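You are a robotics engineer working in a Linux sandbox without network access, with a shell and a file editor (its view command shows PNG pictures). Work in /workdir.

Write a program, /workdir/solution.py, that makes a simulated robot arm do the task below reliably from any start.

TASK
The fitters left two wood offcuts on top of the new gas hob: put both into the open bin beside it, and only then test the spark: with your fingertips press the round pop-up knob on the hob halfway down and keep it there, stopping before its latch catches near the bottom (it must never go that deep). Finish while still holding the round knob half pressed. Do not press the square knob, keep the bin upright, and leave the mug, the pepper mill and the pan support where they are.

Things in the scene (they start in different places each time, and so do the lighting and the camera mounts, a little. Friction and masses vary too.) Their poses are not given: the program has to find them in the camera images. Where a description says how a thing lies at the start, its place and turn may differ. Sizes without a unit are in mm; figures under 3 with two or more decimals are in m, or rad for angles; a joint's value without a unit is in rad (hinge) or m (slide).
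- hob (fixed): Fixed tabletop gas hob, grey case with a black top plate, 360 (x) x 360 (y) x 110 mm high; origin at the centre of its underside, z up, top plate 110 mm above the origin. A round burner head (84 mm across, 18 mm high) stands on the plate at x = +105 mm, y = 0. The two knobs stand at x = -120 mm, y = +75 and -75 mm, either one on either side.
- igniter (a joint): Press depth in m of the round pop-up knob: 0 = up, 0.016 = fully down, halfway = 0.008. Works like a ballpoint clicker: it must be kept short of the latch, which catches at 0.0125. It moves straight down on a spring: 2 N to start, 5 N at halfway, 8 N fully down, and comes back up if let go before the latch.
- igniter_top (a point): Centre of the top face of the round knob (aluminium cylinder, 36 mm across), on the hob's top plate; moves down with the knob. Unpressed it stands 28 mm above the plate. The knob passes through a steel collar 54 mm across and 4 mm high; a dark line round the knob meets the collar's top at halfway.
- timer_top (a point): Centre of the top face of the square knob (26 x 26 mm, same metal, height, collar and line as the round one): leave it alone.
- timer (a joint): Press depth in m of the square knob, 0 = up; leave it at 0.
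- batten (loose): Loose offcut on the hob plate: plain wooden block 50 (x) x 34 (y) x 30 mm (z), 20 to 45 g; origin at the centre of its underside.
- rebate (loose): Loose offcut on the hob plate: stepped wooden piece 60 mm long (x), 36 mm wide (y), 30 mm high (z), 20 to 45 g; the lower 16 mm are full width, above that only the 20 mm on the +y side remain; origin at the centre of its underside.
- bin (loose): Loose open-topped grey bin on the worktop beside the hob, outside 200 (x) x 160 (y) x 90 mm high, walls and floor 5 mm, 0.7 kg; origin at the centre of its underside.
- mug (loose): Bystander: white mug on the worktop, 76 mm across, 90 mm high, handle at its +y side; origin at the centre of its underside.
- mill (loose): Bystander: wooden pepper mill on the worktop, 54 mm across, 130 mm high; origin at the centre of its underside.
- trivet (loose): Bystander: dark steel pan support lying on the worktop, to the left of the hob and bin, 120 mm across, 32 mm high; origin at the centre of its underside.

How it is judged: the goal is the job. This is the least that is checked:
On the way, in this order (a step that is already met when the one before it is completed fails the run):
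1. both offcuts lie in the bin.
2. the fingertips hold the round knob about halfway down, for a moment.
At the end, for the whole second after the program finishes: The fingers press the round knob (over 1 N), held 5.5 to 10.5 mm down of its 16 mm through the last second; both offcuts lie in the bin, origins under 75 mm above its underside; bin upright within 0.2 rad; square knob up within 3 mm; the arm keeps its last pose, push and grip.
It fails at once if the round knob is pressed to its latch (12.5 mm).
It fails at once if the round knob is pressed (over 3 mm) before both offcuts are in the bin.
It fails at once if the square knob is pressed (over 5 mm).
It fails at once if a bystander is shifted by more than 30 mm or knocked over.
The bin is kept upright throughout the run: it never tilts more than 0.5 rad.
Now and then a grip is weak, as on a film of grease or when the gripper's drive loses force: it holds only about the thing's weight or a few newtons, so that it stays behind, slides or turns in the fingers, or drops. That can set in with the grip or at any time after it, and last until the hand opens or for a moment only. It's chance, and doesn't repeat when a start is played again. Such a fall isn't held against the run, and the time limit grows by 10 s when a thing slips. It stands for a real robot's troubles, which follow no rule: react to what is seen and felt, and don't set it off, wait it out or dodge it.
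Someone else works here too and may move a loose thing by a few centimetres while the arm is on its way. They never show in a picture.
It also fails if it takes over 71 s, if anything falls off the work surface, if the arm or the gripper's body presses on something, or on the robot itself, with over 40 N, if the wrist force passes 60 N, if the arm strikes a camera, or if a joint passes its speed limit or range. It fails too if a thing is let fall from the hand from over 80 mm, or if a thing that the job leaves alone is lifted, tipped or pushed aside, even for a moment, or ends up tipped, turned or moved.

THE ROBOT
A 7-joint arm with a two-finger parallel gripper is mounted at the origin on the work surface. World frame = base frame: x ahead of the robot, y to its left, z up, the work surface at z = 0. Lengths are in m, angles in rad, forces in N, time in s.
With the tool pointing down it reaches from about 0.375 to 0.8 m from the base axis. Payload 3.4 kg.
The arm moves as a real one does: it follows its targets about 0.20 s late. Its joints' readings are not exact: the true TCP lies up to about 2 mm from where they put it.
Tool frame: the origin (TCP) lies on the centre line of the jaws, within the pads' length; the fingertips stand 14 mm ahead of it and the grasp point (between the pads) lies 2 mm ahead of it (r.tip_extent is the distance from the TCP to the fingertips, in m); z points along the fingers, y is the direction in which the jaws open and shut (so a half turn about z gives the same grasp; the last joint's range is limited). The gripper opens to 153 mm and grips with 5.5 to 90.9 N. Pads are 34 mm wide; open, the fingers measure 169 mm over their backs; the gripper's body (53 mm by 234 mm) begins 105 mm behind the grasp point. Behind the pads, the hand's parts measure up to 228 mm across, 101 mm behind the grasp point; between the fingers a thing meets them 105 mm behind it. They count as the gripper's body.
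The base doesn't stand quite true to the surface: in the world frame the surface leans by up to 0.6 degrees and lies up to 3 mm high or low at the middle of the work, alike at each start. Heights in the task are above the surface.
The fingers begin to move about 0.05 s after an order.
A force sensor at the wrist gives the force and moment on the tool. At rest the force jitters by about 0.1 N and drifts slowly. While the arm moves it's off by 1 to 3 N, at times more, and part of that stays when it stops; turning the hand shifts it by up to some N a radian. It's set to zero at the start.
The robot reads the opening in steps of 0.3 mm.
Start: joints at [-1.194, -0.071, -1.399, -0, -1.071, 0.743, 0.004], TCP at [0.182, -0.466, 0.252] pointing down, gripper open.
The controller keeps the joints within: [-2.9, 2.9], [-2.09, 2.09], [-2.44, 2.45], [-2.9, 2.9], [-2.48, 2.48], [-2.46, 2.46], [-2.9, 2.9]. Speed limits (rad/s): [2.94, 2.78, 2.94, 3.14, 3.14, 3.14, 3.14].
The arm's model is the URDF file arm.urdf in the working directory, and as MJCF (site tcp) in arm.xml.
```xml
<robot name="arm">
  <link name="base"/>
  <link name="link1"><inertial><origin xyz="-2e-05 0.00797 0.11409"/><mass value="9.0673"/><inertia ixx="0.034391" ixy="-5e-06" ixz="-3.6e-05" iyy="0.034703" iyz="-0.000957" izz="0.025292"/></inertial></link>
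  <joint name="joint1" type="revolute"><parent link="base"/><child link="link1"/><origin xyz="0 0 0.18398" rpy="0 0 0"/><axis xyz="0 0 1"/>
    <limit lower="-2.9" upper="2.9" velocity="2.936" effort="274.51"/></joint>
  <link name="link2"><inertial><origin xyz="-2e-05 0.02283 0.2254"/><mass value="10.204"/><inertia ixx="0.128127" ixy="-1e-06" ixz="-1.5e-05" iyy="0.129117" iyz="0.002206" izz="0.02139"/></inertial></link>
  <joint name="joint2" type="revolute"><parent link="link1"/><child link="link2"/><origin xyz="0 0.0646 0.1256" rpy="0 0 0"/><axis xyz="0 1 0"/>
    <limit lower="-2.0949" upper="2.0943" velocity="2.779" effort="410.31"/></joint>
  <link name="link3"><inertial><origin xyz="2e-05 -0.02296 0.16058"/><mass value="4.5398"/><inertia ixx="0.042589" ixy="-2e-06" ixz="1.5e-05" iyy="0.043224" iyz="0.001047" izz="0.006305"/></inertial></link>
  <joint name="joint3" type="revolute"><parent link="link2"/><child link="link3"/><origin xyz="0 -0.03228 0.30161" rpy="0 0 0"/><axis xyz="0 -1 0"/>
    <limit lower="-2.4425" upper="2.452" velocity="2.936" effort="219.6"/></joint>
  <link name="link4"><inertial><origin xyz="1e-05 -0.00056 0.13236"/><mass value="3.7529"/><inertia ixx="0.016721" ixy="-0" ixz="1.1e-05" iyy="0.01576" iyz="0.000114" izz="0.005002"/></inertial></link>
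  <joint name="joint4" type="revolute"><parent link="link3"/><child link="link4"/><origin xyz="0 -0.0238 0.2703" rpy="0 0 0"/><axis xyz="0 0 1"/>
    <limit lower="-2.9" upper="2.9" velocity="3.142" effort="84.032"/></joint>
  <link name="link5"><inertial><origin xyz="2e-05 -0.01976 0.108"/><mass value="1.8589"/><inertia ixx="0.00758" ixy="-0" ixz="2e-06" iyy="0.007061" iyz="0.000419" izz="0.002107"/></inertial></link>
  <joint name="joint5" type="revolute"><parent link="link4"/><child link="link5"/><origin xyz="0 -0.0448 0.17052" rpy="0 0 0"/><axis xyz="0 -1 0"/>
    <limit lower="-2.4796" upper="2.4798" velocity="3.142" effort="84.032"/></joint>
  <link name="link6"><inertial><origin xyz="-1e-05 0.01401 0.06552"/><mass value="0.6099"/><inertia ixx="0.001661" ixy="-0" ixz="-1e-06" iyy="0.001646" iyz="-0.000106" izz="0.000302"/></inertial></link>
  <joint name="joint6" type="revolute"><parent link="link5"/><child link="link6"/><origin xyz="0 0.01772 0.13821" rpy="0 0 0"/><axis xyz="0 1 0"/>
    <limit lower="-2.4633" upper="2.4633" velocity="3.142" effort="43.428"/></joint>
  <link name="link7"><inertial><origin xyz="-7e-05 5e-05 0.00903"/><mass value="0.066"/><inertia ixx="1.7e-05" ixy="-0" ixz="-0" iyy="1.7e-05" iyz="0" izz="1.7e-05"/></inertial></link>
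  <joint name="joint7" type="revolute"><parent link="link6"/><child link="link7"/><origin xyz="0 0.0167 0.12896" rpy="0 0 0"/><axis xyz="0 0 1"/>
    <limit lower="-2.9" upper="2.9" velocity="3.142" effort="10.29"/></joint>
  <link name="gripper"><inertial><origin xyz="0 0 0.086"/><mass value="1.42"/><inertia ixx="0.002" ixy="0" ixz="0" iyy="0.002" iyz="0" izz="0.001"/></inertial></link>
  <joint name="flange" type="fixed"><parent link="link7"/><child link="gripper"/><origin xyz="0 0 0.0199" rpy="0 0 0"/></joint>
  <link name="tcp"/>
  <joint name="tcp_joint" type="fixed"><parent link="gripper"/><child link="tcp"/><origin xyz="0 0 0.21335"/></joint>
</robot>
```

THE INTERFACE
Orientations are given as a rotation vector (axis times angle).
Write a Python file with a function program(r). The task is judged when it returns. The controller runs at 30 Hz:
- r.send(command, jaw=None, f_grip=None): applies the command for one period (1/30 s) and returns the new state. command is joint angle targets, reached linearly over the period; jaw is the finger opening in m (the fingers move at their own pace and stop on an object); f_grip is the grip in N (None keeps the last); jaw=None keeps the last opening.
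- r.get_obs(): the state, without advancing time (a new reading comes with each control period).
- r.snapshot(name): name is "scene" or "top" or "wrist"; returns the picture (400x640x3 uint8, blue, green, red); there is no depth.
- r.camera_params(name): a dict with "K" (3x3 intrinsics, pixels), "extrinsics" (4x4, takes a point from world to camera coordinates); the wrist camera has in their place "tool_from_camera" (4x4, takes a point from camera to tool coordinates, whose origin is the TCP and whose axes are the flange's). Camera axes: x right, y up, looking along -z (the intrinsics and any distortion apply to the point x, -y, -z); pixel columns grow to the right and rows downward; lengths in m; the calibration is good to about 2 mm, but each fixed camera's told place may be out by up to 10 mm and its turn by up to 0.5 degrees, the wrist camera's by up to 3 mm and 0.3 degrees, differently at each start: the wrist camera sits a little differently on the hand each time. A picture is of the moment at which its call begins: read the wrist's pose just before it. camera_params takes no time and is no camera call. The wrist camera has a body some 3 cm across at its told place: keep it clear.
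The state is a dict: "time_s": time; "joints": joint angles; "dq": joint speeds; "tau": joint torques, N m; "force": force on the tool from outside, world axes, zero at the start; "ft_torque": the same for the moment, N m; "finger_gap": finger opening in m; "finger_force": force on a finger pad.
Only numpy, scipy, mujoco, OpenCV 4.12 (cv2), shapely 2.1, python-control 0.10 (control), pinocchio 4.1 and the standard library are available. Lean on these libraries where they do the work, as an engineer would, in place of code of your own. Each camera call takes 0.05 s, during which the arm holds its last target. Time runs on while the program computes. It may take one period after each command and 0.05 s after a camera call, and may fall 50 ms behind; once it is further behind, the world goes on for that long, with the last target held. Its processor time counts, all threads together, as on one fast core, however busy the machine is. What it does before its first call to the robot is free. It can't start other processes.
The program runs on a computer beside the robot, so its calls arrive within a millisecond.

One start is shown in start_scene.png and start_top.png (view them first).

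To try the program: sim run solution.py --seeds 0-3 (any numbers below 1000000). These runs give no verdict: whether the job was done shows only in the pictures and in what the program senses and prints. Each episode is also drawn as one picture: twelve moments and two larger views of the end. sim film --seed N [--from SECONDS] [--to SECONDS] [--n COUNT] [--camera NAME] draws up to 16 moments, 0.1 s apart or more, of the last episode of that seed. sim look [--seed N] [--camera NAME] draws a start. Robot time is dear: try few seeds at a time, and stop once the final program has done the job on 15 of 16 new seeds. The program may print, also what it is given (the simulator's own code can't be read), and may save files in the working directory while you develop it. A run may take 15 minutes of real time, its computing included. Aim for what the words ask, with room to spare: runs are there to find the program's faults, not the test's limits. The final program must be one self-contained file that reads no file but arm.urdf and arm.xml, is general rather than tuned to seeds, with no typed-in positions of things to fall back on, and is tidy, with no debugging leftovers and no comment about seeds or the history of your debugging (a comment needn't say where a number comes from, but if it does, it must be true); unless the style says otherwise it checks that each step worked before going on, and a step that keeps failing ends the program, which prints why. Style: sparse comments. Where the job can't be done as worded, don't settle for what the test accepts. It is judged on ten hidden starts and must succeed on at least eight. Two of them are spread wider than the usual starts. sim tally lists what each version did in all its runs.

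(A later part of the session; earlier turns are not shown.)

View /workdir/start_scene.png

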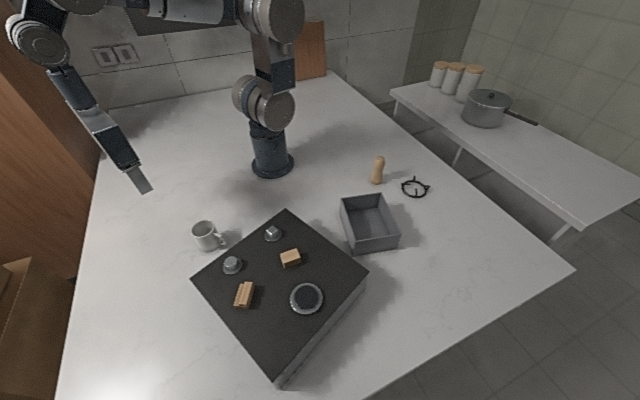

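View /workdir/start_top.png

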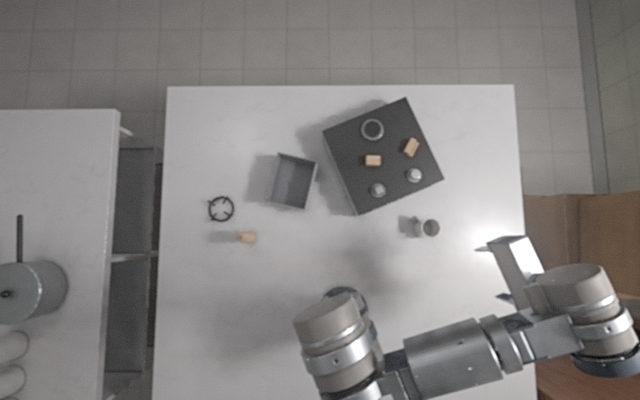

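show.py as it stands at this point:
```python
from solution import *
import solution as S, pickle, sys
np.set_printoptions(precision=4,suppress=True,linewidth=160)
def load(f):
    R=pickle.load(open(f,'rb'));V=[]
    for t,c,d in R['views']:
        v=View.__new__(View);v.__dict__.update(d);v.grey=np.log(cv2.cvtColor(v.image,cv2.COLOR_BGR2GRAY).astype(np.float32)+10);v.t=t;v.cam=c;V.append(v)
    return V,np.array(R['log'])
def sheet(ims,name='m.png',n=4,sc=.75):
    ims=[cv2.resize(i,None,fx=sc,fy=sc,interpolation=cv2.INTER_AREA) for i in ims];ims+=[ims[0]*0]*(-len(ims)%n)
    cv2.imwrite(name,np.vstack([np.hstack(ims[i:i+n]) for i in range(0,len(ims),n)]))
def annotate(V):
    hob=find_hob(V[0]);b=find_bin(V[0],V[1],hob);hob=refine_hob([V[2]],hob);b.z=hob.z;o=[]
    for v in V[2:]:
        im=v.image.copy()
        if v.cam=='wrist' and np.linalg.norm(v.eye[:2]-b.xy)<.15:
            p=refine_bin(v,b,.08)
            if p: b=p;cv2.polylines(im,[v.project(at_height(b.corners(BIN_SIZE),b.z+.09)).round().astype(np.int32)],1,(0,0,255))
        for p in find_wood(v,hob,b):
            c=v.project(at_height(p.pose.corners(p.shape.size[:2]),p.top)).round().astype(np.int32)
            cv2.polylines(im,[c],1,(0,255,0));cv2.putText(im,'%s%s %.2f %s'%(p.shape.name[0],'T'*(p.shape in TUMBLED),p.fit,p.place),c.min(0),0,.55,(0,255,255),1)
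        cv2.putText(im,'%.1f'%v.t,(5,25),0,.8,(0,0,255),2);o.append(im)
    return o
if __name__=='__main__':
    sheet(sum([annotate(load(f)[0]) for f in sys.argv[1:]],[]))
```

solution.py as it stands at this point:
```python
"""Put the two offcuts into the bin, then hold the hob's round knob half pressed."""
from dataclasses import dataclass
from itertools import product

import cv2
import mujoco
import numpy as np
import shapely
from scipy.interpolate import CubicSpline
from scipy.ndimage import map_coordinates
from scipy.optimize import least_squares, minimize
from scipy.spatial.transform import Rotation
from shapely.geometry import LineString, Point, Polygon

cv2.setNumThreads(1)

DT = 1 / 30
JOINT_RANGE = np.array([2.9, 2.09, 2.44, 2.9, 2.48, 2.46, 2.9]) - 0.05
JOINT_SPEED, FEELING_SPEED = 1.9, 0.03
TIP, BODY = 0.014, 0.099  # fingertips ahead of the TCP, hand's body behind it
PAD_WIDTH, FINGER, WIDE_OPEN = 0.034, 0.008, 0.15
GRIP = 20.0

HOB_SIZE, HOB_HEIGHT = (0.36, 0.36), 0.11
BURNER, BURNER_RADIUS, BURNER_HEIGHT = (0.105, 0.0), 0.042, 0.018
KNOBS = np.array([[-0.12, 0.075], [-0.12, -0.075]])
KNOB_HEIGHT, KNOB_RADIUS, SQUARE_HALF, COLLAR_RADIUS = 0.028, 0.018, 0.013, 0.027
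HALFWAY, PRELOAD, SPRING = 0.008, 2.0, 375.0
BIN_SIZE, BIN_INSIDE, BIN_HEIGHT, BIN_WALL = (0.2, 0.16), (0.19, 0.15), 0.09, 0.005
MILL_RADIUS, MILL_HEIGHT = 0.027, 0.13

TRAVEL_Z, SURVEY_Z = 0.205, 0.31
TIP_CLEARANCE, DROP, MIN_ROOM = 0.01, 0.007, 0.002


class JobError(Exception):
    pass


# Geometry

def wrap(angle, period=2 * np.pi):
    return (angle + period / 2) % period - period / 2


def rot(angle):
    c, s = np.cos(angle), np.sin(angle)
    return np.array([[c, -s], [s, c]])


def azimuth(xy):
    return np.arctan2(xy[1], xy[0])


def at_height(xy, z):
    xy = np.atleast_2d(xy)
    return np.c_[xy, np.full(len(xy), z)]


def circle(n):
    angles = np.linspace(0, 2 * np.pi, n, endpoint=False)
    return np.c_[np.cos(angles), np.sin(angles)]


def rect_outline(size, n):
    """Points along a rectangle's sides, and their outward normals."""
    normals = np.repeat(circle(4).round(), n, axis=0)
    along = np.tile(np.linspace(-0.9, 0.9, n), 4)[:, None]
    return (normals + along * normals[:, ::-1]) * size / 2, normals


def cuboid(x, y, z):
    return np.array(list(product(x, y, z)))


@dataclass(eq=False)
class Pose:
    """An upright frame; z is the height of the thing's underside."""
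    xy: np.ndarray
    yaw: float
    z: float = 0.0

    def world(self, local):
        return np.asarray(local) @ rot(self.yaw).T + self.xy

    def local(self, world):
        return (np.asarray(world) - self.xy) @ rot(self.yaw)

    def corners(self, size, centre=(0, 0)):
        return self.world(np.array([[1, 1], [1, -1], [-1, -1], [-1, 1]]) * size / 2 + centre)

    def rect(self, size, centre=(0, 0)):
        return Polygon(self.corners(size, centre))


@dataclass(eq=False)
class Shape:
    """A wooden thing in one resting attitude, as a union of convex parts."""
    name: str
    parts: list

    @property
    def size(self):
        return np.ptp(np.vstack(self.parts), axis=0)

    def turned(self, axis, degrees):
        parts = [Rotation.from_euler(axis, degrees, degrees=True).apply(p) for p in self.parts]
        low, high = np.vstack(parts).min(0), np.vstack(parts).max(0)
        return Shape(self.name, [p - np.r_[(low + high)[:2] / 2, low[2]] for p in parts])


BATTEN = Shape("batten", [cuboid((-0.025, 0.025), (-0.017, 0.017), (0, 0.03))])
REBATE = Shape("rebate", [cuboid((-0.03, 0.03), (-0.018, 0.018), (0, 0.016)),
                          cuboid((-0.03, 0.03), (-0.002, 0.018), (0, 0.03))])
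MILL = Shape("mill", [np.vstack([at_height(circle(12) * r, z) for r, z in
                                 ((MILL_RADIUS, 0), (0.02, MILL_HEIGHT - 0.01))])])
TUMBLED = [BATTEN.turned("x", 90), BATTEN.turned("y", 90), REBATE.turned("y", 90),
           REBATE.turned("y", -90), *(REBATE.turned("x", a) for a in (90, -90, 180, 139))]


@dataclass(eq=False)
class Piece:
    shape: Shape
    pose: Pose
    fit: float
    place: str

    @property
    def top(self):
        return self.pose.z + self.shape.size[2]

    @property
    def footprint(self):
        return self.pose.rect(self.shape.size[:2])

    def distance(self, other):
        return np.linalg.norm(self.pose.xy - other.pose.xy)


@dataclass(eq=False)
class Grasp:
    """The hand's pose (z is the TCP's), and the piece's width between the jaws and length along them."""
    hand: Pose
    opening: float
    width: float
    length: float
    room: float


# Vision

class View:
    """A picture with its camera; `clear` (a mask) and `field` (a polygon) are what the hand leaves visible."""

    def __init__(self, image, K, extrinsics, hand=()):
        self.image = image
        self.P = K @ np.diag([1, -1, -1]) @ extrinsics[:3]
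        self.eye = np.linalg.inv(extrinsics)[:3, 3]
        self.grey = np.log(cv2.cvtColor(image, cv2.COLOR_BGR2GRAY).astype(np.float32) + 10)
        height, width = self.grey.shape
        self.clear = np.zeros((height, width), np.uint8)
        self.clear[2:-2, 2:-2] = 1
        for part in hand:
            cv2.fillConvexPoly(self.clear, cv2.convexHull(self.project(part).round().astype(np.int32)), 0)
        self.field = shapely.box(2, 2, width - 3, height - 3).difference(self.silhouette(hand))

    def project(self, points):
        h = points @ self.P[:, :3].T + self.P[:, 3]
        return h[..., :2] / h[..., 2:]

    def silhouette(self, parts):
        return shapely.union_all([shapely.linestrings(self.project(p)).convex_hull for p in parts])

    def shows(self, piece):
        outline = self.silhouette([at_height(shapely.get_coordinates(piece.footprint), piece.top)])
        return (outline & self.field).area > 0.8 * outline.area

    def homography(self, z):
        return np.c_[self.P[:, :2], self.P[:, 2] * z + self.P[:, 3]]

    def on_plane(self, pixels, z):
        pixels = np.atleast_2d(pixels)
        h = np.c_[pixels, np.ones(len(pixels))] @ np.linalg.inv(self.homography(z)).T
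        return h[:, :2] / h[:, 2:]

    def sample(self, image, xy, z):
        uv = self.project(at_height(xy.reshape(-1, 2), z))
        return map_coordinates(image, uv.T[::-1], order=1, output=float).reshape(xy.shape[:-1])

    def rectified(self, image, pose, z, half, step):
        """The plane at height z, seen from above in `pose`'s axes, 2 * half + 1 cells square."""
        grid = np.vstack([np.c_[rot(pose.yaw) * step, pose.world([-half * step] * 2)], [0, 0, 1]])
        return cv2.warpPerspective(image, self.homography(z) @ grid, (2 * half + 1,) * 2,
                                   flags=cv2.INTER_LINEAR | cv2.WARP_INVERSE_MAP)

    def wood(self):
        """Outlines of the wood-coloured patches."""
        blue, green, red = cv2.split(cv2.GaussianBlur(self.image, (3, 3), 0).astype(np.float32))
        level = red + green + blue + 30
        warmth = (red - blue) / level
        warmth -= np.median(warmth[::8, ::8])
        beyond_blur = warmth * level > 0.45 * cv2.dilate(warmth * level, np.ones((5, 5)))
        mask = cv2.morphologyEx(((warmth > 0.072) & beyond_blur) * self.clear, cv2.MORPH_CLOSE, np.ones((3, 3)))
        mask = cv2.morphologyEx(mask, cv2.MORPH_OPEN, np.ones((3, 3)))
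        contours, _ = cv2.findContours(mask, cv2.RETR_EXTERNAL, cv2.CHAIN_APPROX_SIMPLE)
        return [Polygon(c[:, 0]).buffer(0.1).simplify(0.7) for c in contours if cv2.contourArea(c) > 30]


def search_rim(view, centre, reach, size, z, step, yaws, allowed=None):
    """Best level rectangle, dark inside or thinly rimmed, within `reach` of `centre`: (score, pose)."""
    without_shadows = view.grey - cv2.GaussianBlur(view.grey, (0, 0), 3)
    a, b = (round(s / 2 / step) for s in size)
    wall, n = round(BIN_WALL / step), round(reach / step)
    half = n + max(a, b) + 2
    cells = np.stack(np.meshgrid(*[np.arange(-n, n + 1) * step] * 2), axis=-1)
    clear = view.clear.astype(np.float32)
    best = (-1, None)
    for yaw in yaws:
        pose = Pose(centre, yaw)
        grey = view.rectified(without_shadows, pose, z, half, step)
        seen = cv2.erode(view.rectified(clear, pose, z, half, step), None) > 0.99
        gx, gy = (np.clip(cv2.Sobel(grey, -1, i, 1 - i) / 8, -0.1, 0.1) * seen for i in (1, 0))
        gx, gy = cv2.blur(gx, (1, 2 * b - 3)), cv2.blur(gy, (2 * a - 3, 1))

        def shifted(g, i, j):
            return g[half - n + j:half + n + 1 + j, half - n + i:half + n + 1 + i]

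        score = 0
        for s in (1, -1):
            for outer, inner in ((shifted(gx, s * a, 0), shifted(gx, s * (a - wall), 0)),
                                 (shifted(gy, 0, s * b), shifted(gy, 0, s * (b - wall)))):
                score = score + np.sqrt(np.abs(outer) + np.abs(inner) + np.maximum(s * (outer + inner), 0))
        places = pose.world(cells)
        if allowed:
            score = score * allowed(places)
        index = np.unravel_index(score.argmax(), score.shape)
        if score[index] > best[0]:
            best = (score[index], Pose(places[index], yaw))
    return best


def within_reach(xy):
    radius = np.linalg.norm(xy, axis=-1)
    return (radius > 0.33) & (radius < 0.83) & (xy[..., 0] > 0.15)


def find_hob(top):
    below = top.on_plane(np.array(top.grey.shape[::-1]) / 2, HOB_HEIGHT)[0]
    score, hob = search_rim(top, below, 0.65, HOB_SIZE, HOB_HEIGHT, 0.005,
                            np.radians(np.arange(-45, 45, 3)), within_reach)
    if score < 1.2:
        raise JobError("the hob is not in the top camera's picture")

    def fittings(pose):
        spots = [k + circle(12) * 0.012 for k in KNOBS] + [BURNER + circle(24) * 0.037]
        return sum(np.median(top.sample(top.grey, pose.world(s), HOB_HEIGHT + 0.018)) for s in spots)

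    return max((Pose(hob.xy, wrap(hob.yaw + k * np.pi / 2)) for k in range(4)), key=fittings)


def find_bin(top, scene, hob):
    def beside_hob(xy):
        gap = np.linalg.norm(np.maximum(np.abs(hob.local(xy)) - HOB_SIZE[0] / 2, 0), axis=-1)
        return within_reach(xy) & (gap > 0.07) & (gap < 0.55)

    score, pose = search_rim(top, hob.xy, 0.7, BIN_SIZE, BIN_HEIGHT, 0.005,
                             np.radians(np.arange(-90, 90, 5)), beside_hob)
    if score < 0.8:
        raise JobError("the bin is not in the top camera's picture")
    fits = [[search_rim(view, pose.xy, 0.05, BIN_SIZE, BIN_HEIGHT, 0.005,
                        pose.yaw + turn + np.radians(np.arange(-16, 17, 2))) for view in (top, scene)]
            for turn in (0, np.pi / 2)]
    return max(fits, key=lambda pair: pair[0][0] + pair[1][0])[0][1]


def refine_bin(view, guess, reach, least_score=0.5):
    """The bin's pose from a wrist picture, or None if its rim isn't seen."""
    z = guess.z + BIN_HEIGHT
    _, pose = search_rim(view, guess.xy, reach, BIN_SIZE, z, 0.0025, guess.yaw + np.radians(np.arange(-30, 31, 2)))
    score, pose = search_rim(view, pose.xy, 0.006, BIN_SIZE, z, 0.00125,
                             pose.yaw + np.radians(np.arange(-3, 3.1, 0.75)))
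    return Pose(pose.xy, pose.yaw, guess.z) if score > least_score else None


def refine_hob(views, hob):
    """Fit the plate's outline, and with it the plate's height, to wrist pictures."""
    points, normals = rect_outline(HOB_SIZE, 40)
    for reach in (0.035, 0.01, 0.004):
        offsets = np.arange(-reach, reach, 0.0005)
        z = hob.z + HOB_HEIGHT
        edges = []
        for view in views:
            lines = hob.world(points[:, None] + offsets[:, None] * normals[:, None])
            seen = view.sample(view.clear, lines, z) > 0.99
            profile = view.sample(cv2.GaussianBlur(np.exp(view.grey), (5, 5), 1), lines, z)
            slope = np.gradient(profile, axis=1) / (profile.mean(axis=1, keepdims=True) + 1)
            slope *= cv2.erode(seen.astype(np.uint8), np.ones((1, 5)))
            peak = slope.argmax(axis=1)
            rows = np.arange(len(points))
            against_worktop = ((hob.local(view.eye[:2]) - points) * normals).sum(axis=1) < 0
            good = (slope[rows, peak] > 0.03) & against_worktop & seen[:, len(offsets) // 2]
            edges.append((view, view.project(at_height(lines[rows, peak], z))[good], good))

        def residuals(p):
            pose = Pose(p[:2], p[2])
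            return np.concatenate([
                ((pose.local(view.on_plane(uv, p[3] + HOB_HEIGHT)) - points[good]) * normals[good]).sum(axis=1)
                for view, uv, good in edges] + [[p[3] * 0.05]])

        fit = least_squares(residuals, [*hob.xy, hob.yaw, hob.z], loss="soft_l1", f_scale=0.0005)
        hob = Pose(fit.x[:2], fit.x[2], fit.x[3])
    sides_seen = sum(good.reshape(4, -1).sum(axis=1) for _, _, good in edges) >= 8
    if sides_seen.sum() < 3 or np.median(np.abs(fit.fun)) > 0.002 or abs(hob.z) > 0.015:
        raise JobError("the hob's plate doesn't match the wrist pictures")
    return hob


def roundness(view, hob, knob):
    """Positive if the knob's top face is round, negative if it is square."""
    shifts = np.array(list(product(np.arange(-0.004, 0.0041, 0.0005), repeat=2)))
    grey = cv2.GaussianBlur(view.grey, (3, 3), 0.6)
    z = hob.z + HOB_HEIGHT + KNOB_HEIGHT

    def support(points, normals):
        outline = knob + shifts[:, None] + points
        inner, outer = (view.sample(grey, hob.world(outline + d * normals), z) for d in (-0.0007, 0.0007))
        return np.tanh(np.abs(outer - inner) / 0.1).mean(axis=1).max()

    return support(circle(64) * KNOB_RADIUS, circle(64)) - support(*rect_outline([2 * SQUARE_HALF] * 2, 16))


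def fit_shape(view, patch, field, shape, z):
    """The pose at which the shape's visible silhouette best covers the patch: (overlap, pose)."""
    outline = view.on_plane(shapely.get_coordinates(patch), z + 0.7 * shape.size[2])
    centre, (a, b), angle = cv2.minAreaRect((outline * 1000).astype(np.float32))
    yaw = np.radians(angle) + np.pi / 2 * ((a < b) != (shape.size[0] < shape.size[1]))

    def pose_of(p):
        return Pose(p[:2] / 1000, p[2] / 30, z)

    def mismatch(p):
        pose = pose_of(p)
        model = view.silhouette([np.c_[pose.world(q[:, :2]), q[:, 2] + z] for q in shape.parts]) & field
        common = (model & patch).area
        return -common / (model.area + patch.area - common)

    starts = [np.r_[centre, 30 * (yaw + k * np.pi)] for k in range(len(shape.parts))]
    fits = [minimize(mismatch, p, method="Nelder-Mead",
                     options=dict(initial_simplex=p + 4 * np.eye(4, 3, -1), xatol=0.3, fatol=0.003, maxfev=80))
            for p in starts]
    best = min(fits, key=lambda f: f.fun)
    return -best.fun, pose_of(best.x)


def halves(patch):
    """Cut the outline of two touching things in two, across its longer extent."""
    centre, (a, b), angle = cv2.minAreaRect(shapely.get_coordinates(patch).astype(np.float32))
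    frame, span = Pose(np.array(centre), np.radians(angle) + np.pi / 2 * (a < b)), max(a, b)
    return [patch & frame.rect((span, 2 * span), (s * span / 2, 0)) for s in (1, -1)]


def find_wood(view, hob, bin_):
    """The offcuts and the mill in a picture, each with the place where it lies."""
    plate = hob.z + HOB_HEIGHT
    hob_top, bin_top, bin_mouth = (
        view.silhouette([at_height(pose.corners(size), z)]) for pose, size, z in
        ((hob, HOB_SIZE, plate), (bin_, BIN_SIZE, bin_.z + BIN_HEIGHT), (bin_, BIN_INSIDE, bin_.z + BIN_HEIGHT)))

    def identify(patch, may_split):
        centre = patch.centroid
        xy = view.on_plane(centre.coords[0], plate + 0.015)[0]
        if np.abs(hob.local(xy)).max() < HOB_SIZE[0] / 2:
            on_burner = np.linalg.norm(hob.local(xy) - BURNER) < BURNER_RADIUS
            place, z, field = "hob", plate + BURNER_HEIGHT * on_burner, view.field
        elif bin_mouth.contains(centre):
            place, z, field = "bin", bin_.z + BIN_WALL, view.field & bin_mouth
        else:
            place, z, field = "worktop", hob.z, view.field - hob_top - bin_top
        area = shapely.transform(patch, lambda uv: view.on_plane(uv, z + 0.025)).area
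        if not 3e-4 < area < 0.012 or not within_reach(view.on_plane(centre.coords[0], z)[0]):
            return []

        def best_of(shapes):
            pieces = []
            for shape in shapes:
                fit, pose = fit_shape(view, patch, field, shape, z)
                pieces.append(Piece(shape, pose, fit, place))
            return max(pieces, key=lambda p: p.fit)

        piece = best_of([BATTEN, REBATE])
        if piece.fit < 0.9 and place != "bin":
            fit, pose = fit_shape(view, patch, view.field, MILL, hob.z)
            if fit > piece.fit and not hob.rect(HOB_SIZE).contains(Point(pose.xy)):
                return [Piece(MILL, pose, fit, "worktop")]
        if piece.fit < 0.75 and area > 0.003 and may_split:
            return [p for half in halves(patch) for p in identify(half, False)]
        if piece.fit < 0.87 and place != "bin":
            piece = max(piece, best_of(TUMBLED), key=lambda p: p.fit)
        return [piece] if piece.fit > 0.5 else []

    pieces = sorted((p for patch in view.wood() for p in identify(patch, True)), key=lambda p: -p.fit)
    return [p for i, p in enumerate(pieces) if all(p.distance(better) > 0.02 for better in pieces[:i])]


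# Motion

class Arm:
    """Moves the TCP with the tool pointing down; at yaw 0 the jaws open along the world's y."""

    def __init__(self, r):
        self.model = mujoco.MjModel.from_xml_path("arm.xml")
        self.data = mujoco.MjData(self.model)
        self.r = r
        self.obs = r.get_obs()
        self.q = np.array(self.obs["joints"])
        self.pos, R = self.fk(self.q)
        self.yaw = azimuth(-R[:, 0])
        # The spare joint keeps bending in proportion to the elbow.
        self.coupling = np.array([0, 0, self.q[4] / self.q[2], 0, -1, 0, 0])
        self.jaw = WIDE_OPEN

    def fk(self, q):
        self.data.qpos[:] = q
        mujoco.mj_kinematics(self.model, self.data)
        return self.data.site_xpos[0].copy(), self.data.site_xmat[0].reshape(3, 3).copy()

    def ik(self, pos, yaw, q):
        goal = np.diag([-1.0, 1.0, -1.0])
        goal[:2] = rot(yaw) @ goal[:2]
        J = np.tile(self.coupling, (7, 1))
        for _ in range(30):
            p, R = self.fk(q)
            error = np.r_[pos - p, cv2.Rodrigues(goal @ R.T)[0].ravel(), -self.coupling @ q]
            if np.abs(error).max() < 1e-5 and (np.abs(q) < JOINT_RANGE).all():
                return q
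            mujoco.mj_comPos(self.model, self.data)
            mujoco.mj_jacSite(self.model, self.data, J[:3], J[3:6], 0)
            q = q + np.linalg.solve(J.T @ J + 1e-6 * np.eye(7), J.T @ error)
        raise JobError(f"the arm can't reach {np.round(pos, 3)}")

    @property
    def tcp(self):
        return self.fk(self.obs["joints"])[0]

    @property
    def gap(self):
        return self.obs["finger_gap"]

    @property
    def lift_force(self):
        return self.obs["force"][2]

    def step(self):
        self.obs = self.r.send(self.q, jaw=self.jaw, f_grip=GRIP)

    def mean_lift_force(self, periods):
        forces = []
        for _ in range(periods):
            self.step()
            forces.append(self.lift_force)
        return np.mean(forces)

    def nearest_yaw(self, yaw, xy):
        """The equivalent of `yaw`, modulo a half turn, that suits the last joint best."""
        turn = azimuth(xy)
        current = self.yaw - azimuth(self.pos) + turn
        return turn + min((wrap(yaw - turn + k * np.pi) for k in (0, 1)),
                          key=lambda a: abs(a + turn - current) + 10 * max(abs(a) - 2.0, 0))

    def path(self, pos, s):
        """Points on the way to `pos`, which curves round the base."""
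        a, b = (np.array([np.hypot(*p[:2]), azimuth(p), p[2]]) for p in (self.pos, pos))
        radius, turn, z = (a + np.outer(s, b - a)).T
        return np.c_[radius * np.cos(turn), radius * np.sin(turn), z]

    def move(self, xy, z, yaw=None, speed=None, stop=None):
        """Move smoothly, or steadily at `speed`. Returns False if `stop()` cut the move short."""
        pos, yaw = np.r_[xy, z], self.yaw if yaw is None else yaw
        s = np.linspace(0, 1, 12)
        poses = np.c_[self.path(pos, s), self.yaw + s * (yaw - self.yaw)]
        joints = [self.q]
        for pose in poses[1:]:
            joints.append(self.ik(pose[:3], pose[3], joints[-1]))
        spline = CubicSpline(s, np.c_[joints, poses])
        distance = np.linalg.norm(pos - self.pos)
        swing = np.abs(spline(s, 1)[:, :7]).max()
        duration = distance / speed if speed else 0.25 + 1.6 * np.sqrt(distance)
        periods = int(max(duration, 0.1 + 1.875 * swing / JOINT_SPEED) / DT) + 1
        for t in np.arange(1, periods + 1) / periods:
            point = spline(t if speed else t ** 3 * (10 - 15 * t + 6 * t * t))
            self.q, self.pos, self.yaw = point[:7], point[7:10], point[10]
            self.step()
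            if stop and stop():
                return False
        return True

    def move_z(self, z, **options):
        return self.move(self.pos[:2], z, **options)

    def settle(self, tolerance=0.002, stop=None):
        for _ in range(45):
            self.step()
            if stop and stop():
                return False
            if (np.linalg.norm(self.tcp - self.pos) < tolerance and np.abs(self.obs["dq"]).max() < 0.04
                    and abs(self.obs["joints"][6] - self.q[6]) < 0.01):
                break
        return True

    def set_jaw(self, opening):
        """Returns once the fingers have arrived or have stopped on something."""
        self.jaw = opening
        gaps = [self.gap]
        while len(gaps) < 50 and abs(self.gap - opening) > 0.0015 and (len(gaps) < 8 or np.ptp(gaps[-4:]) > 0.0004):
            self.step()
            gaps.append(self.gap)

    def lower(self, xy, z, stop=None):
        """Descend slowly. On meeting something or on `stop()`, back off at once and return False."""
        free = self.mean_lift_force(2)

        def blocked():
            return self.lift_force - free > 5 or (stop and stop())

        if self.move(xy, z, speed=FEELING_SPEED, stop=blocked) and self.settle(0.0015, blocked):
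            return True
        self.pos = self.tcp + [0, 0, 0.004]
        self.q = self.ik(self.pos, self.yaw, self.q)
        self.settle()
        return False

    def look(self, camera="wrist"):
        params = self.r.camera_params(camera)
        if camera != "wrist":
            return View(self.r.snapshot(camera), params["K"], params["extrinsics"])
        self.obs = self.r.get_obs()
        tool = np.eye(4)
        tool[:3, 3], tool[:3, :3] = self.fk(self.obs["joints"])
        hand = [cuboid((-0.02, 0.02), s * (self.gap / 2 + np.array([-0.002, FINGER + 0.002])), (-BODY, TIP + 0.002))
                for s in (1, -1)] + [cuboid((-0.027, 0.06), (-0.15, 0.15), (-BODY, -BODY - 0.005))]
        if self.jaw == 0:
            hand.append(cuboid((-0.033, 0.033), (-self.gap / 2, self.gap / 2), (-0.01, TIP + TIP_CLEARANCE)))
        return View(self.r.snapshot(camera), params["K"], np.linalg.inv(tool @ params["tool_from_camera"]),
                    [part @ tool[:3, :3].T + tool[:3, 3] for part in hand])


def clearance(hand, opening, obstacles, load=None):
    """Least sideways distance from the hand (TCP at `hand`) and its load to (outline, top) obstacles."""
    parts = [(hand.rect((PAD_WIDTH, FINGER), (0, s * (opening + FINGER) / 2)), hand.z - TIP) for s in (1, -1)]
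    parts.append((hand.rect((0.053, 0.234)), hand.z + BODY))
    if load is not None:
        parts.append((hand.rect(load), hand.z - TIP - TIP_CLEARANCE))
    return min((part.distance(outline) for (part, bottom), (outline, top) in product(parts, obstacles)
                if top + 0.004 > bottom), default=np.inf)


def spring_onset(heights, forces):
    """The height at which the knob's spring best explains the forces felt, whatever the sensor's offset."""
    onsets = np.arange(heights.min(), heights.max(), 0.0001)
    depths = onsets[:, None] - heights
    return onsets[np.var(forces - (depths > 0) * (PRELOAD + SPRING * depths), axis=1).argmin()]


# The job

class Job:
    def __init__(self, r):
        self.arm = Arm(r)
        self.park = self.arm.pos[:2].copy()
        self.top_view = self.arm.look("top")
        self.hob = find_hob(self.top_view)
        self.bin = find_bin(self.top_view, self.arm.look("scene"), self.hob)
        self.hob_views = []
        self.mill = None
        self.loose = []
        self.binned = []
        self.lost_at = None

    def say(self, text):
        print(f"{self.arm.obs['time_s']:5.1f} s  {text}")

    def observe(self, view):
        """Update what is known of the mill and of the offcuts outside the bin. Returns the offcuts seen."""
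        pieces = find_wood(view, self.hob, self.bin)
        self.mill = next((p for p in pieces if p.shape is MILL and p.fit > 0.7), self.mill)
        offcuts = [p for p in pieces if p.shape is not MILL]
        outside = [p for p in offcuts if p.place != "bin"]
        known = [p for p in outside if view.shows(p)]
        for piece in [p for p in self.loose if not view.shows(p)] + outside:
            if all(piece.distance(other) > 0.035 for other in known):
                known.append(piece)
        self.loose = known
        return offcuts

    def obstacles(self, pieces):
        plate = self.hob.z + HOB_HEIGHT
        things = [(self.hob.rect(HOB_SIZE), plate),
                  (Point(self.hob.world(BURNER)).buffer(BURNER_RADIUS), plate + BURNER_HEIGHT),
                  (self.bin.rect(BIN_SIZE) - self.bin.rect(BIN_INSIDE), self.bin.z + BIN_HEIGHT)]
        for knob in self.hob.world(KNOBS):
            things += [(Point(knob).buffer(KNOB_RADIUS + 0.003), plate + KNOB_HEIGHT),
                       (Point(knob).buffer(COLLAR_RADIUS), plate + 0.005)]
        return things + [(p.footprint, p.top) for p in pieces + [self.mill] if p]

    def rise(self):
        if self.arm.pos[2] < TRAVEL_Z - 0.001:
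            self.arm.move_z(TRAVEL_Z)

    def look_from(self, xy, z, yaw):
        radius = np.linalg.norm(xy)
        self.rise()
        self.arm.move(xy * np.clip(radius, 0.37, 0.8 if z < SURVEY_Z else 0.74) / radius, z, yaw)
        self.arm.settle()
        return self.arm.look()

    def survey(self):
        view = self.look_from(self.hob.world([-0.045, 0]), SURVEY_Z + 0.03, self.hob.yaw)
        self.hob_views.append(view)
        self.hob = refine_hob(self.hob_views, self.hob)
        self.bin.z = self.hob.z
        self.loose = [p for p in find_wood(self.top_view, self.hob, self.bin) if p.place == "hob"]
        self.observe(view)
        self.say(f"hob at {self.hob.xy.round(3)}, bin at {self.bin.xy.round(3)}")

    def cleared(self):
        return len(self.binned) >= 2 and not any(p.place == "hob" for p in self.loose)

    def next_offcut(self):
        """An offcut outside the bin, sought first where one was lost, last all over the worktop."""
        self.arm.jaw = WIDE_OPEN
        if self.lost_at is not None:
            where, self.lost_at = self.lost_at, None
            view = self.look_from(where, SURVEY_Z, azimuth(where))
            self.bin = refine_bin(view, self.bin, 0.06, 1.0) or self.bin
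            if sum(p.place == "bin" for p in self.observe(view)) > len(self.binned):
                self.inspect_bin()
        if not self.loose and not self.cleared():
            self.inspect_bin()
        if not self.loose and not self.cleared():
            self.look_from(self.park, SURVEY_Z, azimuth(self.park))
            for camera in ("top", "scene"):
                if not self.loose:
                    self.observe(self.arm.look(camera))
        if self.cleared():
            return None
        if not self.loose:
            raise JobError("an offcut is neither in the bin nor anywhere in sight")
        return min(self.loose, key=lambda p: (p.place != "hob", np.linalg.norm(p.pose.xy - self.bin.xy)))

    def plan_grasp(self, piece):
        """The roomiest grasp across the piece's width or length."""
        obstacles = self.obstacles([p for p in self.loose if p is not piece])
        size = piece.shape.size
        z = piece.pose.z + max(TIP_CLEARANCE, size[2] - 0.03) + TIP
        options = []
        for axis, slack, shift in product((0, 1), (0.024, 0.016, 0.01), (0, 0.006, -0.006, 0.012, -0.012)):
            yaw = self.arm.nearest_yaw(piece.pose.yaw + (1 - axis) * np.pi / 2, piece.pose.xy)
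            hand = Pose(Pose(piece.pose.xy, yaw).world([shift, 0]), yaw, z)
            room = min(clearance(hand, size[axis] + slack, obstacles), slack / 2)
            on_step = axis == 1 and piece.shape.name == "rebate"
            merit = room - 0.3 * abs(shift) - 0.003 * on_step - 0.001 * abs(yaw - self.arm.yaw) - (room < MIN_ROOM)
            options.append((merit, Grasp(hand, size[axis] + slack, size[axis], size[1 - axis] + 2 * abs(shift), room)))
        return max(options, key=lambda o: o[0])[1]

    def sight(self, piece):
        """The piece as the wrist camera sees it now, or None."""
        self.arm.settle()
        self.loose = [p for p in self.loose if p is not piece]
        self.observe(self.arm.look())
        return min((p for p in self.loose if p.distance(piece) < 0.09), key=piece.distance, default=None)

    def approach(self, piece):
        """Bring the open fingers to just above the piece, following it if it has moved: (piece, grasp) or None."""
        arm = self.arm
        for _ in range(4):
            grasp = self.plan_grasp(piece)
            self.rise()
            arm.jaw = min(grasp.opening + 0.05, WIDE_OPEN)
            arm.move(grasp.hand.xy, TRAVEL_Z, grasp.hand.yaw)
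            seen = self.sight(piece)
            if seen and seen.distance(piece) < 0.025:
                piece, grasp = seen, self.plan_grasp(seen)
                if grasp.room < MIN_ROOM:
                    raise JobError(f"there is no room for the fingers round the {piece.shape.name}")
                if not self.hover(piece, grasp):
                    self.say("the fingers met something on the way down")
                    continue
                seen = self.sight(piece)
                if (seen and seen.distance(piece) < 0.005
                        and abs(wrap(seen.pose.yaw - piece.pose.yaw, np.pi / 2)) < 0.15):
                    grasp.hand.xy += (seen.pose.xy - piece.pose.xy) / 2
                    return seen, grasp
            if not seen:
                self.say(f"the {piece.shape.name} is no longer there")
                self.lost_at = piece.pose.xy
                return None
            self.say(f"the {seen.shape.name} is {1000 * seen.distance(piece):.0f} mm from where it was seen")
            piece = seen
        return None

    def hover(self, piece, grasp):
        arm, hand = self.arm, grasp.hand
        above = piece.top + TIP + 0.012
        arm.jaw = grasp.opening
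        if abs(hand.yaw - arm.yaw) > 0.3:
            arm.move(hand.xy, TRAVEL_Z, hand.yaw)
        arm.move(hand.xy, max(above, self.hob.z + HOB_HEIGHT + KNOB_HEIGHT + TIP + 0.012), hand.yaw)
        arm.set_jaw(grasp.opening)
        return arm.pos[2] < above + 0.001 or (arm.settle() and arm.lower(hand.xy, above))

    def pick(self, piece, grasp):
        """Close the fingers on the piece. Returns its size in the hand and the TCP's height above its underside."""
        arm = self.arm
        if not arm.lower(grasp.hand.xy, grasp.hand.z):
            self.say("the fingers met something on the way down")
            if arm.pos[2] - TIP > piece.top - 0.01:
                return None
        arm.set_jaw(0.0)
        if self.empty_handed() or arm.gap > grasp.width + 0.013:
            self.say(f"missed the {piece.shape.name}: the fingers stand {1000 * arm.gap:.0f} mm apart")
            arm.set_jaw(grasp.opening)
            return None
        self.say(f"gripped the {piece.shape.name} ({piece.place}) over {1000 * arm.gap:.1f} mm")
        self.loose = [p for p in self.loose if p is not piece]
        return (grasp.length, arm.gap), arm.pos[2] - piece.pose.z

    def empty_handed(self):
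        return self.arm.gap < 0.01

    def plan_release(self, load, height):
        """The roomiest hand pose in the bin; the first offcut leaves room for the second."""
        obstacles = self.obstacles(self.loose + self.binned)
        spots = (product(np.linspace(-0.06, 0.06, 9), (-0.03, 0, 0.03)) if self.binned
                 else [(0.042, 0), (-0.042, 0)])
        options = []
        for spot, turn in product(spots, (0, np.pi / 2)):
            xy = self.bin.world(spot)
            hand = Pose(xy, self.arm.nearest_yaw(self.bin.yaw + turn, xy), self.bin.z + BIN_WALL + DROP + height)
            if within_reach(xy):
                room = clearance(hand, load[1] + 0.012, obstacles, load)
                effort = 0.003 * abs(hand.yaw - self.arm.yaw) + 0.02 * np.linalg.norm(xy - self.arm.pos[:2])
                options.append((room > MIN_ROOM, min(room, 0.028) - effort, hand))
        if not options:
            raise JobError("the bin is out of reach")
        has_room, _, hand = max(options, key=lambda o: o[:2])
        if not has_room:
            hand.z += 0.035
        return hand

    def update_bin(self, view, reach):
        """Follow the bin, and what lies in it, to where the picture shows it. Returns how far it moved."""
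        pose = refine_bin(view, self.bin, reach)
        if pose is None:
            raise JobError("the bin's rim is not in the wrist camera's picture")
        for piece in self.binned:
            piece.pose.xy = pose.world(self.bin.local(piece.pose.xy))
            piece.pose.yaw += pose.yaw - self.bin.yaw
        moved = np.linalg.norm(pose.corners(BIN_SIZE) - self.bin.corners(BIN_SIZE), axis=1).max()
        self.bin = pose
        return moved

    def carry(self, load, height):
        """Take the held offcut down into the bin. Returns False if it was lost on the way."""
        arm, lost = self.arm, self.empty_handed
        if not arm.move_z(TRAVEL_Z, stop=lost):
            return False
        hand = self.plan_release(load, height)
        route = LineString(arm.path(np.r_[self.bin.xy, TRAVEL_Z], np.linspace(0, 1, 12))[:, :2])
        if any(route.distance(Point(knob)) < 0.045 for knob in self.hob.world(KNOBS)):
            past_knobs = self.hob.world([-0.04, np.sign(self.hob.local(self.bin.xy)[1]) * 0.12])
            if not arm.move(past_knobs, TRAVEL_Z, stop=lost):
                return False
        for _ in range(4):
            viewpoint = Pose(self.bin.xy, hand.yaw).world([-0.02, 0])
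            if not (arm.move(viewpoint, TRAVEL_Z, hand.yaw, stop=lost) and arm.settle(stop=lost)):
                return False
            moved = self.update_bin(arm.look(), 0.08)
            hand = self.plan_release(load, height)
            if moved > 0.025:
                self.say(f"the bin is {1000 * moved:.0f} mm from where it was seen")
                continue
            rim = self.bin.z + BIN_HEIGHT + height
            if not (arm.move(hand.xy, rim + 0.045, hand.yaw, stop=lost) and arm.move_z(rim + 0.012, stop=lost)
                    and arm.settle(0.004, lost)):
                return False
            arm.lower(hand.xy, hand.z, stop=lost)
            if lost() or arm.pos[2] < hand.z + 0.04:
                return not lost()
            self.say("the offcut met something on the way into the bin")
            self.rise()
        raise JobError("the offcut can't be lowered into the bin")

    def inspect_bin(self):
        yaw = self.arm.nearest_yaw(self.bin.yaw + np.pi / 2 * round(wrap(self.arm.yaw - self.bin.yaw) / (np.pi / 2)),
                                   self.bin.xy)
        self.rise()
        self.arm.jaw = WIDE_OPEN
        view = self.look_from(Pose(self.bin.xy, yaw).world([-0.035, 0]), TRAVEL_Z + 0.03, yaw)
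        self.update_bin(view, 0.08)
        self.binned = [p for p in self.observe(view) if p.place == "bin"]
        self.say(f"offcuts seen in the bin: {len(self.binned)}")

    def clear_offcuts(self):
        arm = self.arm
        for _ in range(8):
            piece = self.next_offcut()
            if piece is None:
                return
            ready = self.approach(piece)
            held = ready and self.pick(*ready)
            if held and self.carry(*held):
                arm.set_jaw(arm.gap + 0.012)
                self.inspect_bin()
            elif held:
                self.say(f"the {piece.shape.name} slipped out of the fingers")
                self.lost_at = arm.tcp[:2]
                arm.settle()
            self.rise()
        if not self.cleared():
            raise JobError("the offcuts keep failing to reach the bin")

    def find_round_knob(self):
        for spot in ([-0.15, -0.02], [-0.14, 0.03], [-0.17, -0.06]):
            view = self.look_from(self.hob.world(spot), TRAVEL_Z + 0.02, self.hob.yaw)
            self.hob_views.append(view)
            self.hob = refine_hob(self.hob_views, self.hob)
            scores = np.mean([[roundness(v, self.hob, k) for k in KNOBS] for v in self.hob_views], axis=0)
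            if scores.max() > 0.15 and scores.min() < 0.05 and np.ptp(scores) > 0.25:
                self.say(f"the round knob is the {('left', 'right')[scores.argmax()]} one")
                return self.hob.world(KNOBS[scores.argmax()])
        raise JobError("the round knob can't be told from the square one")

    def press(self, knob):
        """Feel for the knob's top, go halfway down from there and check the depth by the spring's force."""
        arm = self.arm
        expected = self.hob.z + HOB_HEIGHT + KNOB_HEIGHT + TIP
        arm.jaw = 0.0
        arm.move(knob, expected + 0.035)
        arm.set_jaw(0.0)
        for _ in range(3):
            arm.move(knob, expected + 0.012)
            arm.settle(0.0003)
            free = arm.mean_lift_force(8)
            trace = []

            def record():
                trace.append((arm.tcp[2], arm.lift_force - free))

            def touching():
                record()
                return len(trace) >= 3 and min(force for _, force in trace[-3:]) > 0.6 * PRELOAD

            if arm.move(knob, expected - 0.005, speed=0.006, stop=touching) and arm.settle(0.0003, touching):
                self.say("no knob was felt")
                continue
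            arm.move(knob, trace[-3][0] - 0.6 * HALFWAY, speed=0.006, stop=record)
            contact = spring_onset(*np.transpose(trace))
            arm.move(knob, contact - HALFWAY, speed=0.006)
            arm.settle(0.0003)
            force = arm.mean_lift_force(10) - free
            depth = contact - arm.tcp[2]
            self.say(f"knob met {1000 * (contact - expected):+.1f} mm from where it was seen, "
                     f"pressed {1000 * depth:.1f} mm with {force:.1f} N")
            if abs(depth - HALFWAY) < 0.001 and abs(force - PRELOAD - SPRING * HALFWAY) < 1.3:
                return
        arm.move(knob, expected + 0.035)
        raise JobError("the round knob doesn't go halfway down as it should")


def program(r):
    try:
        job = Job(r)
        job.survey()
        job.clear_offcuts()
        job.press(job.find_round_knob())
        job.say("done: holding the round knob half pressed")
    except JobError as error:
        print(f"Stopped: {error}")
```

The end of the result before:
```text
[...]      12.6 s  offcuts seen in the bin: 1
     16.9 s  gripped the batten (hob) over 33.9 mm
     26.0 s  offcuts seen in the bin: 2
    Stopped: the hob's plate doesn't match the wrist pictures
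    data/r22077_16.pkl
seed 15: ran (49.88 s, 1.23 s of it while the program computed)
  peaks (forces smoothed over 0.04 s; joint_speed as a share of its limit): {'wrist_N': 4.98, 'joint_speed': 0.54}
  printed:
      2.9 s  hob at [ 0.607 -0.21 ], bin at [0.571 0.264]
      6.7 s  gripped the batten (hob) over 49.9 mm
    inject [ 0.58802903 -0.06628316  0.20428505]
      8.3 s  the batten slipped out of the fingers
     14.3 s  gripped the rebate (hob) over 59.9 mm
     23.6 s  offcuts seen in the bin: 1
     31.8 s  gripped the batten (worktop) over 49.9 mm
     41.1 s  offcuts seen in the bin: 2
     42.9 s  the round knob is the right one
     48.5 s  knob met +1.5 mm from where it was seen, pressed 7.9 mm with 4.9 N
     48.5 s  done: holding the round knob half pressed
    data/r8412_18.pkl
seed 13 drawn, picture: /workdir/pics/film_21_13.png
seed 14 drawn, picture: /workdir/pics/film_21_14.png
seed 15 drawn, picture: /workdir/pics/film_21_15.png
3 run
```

```bash
cd /workdir; cat > t4.py <<'E'
from show import *
import glob
_ls=S.least_squares
def ls(*a,**k):
    f=_ls(*a,**k);global last;last=(len(f.fun),round(np.median(np.abs(f.fun))*1e3,2),f.x);return f
S.least_squares=ls
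for f in sorted(glob.glob('data/r*')):
    V,L=load(f)
    if L[-1,0]<20:continue
    hob=find_hob(V[0]);h=refine_hob([V[2]],hob);a=last
    try: refine_hob([V[2],V[-3]],h);e=''
    except JobError: e='FAIL'
    print(f,a[:2],last,e)
V,L=load('data/r22077_16.pkl');h=refine_hob([V[2]],find_hob(V[0]));o=[]
for v in (V[2],V[-3],V[-4],V[5]):
    im=v.image.copy();cv2.polylines(im,[v.project(at_height(h.corners(HOB_SIZE),h.z+.11)).round().astype(np.int32)],1,(0,0,255));o.append(im)
sheet(o,n=2,sc=1)
E
python3 t4.py | sed 's/np.float..//g;s/array//g'
```

View /workdir/m.png

```text
data/r1903_11.pkl (90, (0.02)) (144, (0.48), ([ 0.5826,  0.2098,  0.2262, -0.0009])) 
data/r21000_7.pkl (89, (0.03)) (143, (0.47), ([ 0.5628, -0.1076, -0.1939,  0.0016])) 
data/r22077_16.pkl (79, (0.06)) (126, (0.96), ([0.6422, 0.1278, 0.1045, 0.0252])) FAIL
data/r34800_12.pkl (89, (0.04)) (142, (0.47), ([0.6014, 0.2267, 0.0123, 0.0012])) 
data/r56526_10.pkl (85, (0.19)) (139, (0.42), ([ 0.5209,  0.2539,  0.0912, -0.0018])) 
data/r61891_14.pkl (89, (0.02)) (143, (0.09), ([0.4961, 0.3118, 0.4993, 0.0003])) 
data/r63779_17.pkl (90, (0.04)) (136, (0.53), ([0.6239, 0.2213, 0.2688, 0.0002])) 
data/r68097_15.pkl (89, (0.16)) (145, (0.02), ([ 0.6597, -0.1457, -0.1351, -0.0013])) 
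data/r72358_6.pkl (84, (0.05)) (136, (0.47), ([ 0.616 , -0.2405, -0.1171,  0.0004])) 
data/r79906_5.pkl (95, (0.05)) (147, (0.21), ([ 0.5152,  0.2681,  0.2783, -0.0003])) 
data/r83177_13.pkl (88, (0.01)) (145, (0.02), ([ 0.5949, -0.2177, -0.0533, -0.0004])) 
data/r83326_9.pkl (88, (0.02)) (142, (0.44), ([ 0.6633, -0.1041, -0.2121,  0.0024])) 
data/r8412_18.pkl (89, (0.04)) (142, (0.49), ([ 0.6082, -0.2107,  0.1211,  0.0028])) 
data/r9950_8.pkl (88, (0.03)) (142, (0.48), ([0.6403, 0.1689, 0.1632, 0.0002]))
```

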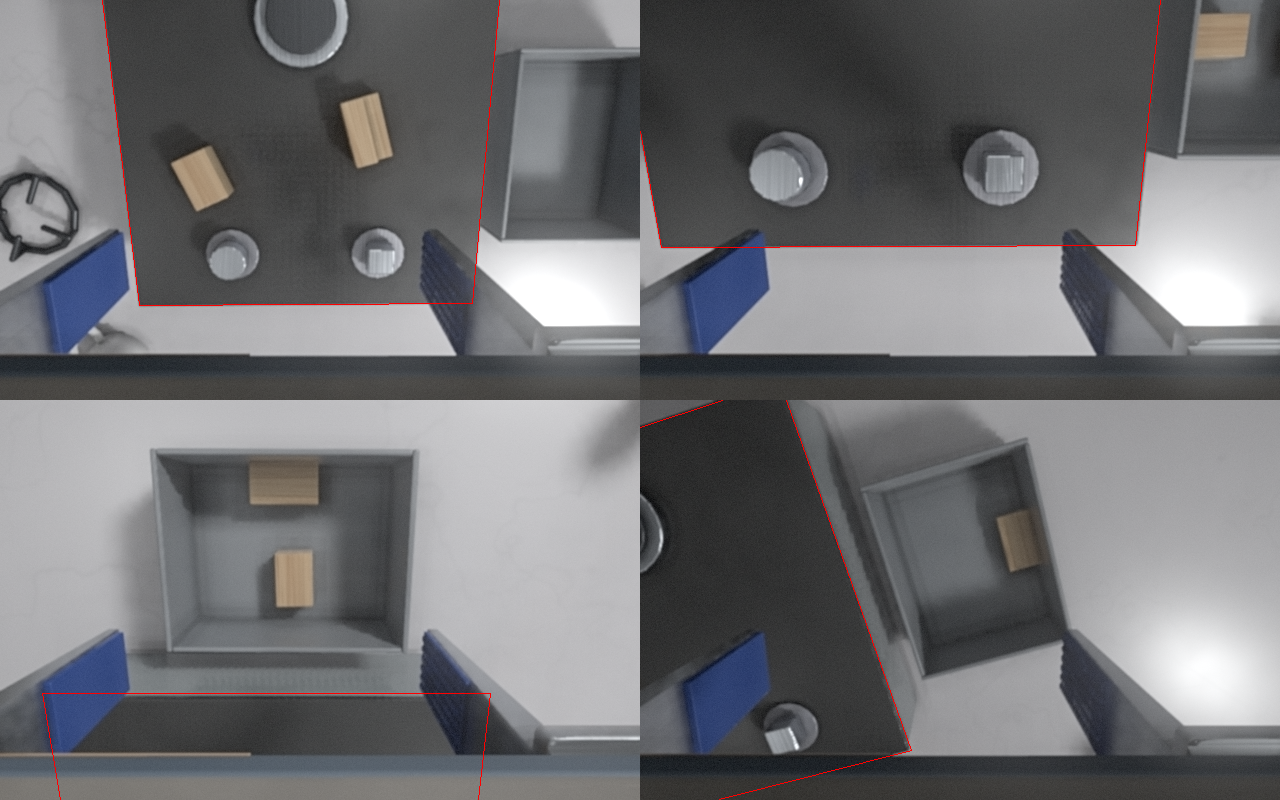

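```bash
cd /workdir; python3 - <<'E'
exec(open('ed.py').read())
rep("for reach in (0.035, 0.01, 0.004):","for reach in (0.007, 0.004):")
rep('''        self.hob = refine_hob(self.hob_views, self.hob)
        self.bin.z''','''        _, aligned = search_rim(view, self.hob.xy, 0.035, HOB_SIZE, HOB_HEIGHT, 0.0025,
                                self.hob.yaw + np.radians(np.arange(-5, 5.1, 0.5)))
        self.hob = refine_hob(self.hob_views, aligned)
        self.bin.z''')
save()
E
cat > t4.py <<'E'
from show import *
import glob
rng=np.random.default_rng(0)
def al(v,h): return search_rim(v,h.xy,.035,HOB_SIZE,HOB_HEIGHT,.0025,h.yaw+np.radians(np.arange(-5,5.1,.5)))[1]
for f in sorted(glob.glob('data/r*')):
    V,L=load(f)
    if L[-1,0]<20:continue
    hob=find_hob(V[0]);h=refine_hob([V[2]],al(V[2],hob));h2=refine_hob([V[2],V[-3]],h)
    e=[]
    for i in range(6):
        g=refine_hob([V[2]],al(V[2],Pose(h.xy+rng.uniform(-.025,.025,2),h.yaw+rng.uniform(-.06,.06))));e.append(np.abs(np.r_[g.xy-h.xy,g.z-h.z]).max())
    print(f,h.xy,'%.1f %.1f | top err %.0f | worst %.1f'%(h.z*1e3,h2.z*1e3,1e3*np.linalg.norm(hob.xy-h.xy),1e3*max(e)),np.array([[roundness(v,h2,k) for k in KNOBS] for v in (V[2],V[-3])]).ravel().round(2))
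E
python3 t4.py
```

```text
data/r1903_11.pkl [0.5819 0.2096] -1.5 -0.9 | top err 2 | worst 0.1 [ 0.46 -0.2   0.46 -0.15]
data/r21000_7.pkl [ 0.5624 -0.1074] 1.1 1.6 | top err 7 | worst 0.0 [ 0.4  -0.15  0.37 -0.15]
data/r22077_16.pkl [0.6294 0.1385] -0.3 0.2 | top err 13 | worst 0.1 [ 0.46 -0.09  0.41 -0.11]
data/r34800_12.pkl [0.6008 0.2269] 0.5 1.1 | top err 6 | worst 0.1 [ 0.47 -0.11  0.4  -0.16]
data/r56526_10.pkl [0.5206 0.2541] -2.1 -1.8 | top err 2 | worst 0.1 [ 0.46 -0.2   0.39 -0.19]
data/r61891_14.pkl [0.4959 0.3119] -0.1 0.4 | top err 10 | worst 0.1 [-0.26  0.38 -0.25  0.31]
data/r63779_17.pkl [0.6245 0.2216] -0.1 0.2 | top err 16 | worst 0.2 [ 0.47 -0.18  0.41 -0.12]
data/r68097_15.pkl [ 0.6596 -0.1456] -1.5 -1.4 | top err 10 | worst 0.1 [-0.11  0.36 -0.17  0.26]
data/r72358_6.pkl [ 0.6156 -0.2403] -0.2 0.4 | top err 9 | worst 0.1 [-0.11  0.38 -0.24  0.34]
data/r79906_5.pkl [0.5147 0.268 ] -0.9 -0.2 | top err 10 | worst 0.1 [-0.22  0.41 -0.27  0.36]
data/r83177_13.pkl [ 0.5946 -0.2174] -0.9 -0.4 | top err 6 | worst 0.1 [-0.17  0.4  -0.24  0.33]
data/r83326_9.pkl [ 0.6628 -0.1038] 1.8 2.4 | top err 2 | worst 0.2 [ 0.    0.37 -0.16  0.44]
data/r8412_18.pkl [ 0.6073 -0.2105] 1.9 2.7 | top err 7 | worst 0.1 [-0.09  0.42 -0.19  0.29]
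data/r9950_8.pkl [0.6396 0.169 ] -0.5 0.2 | top err 6 | worst 0.1 [ 0.45 -0.2   0.41 -0.19]
```

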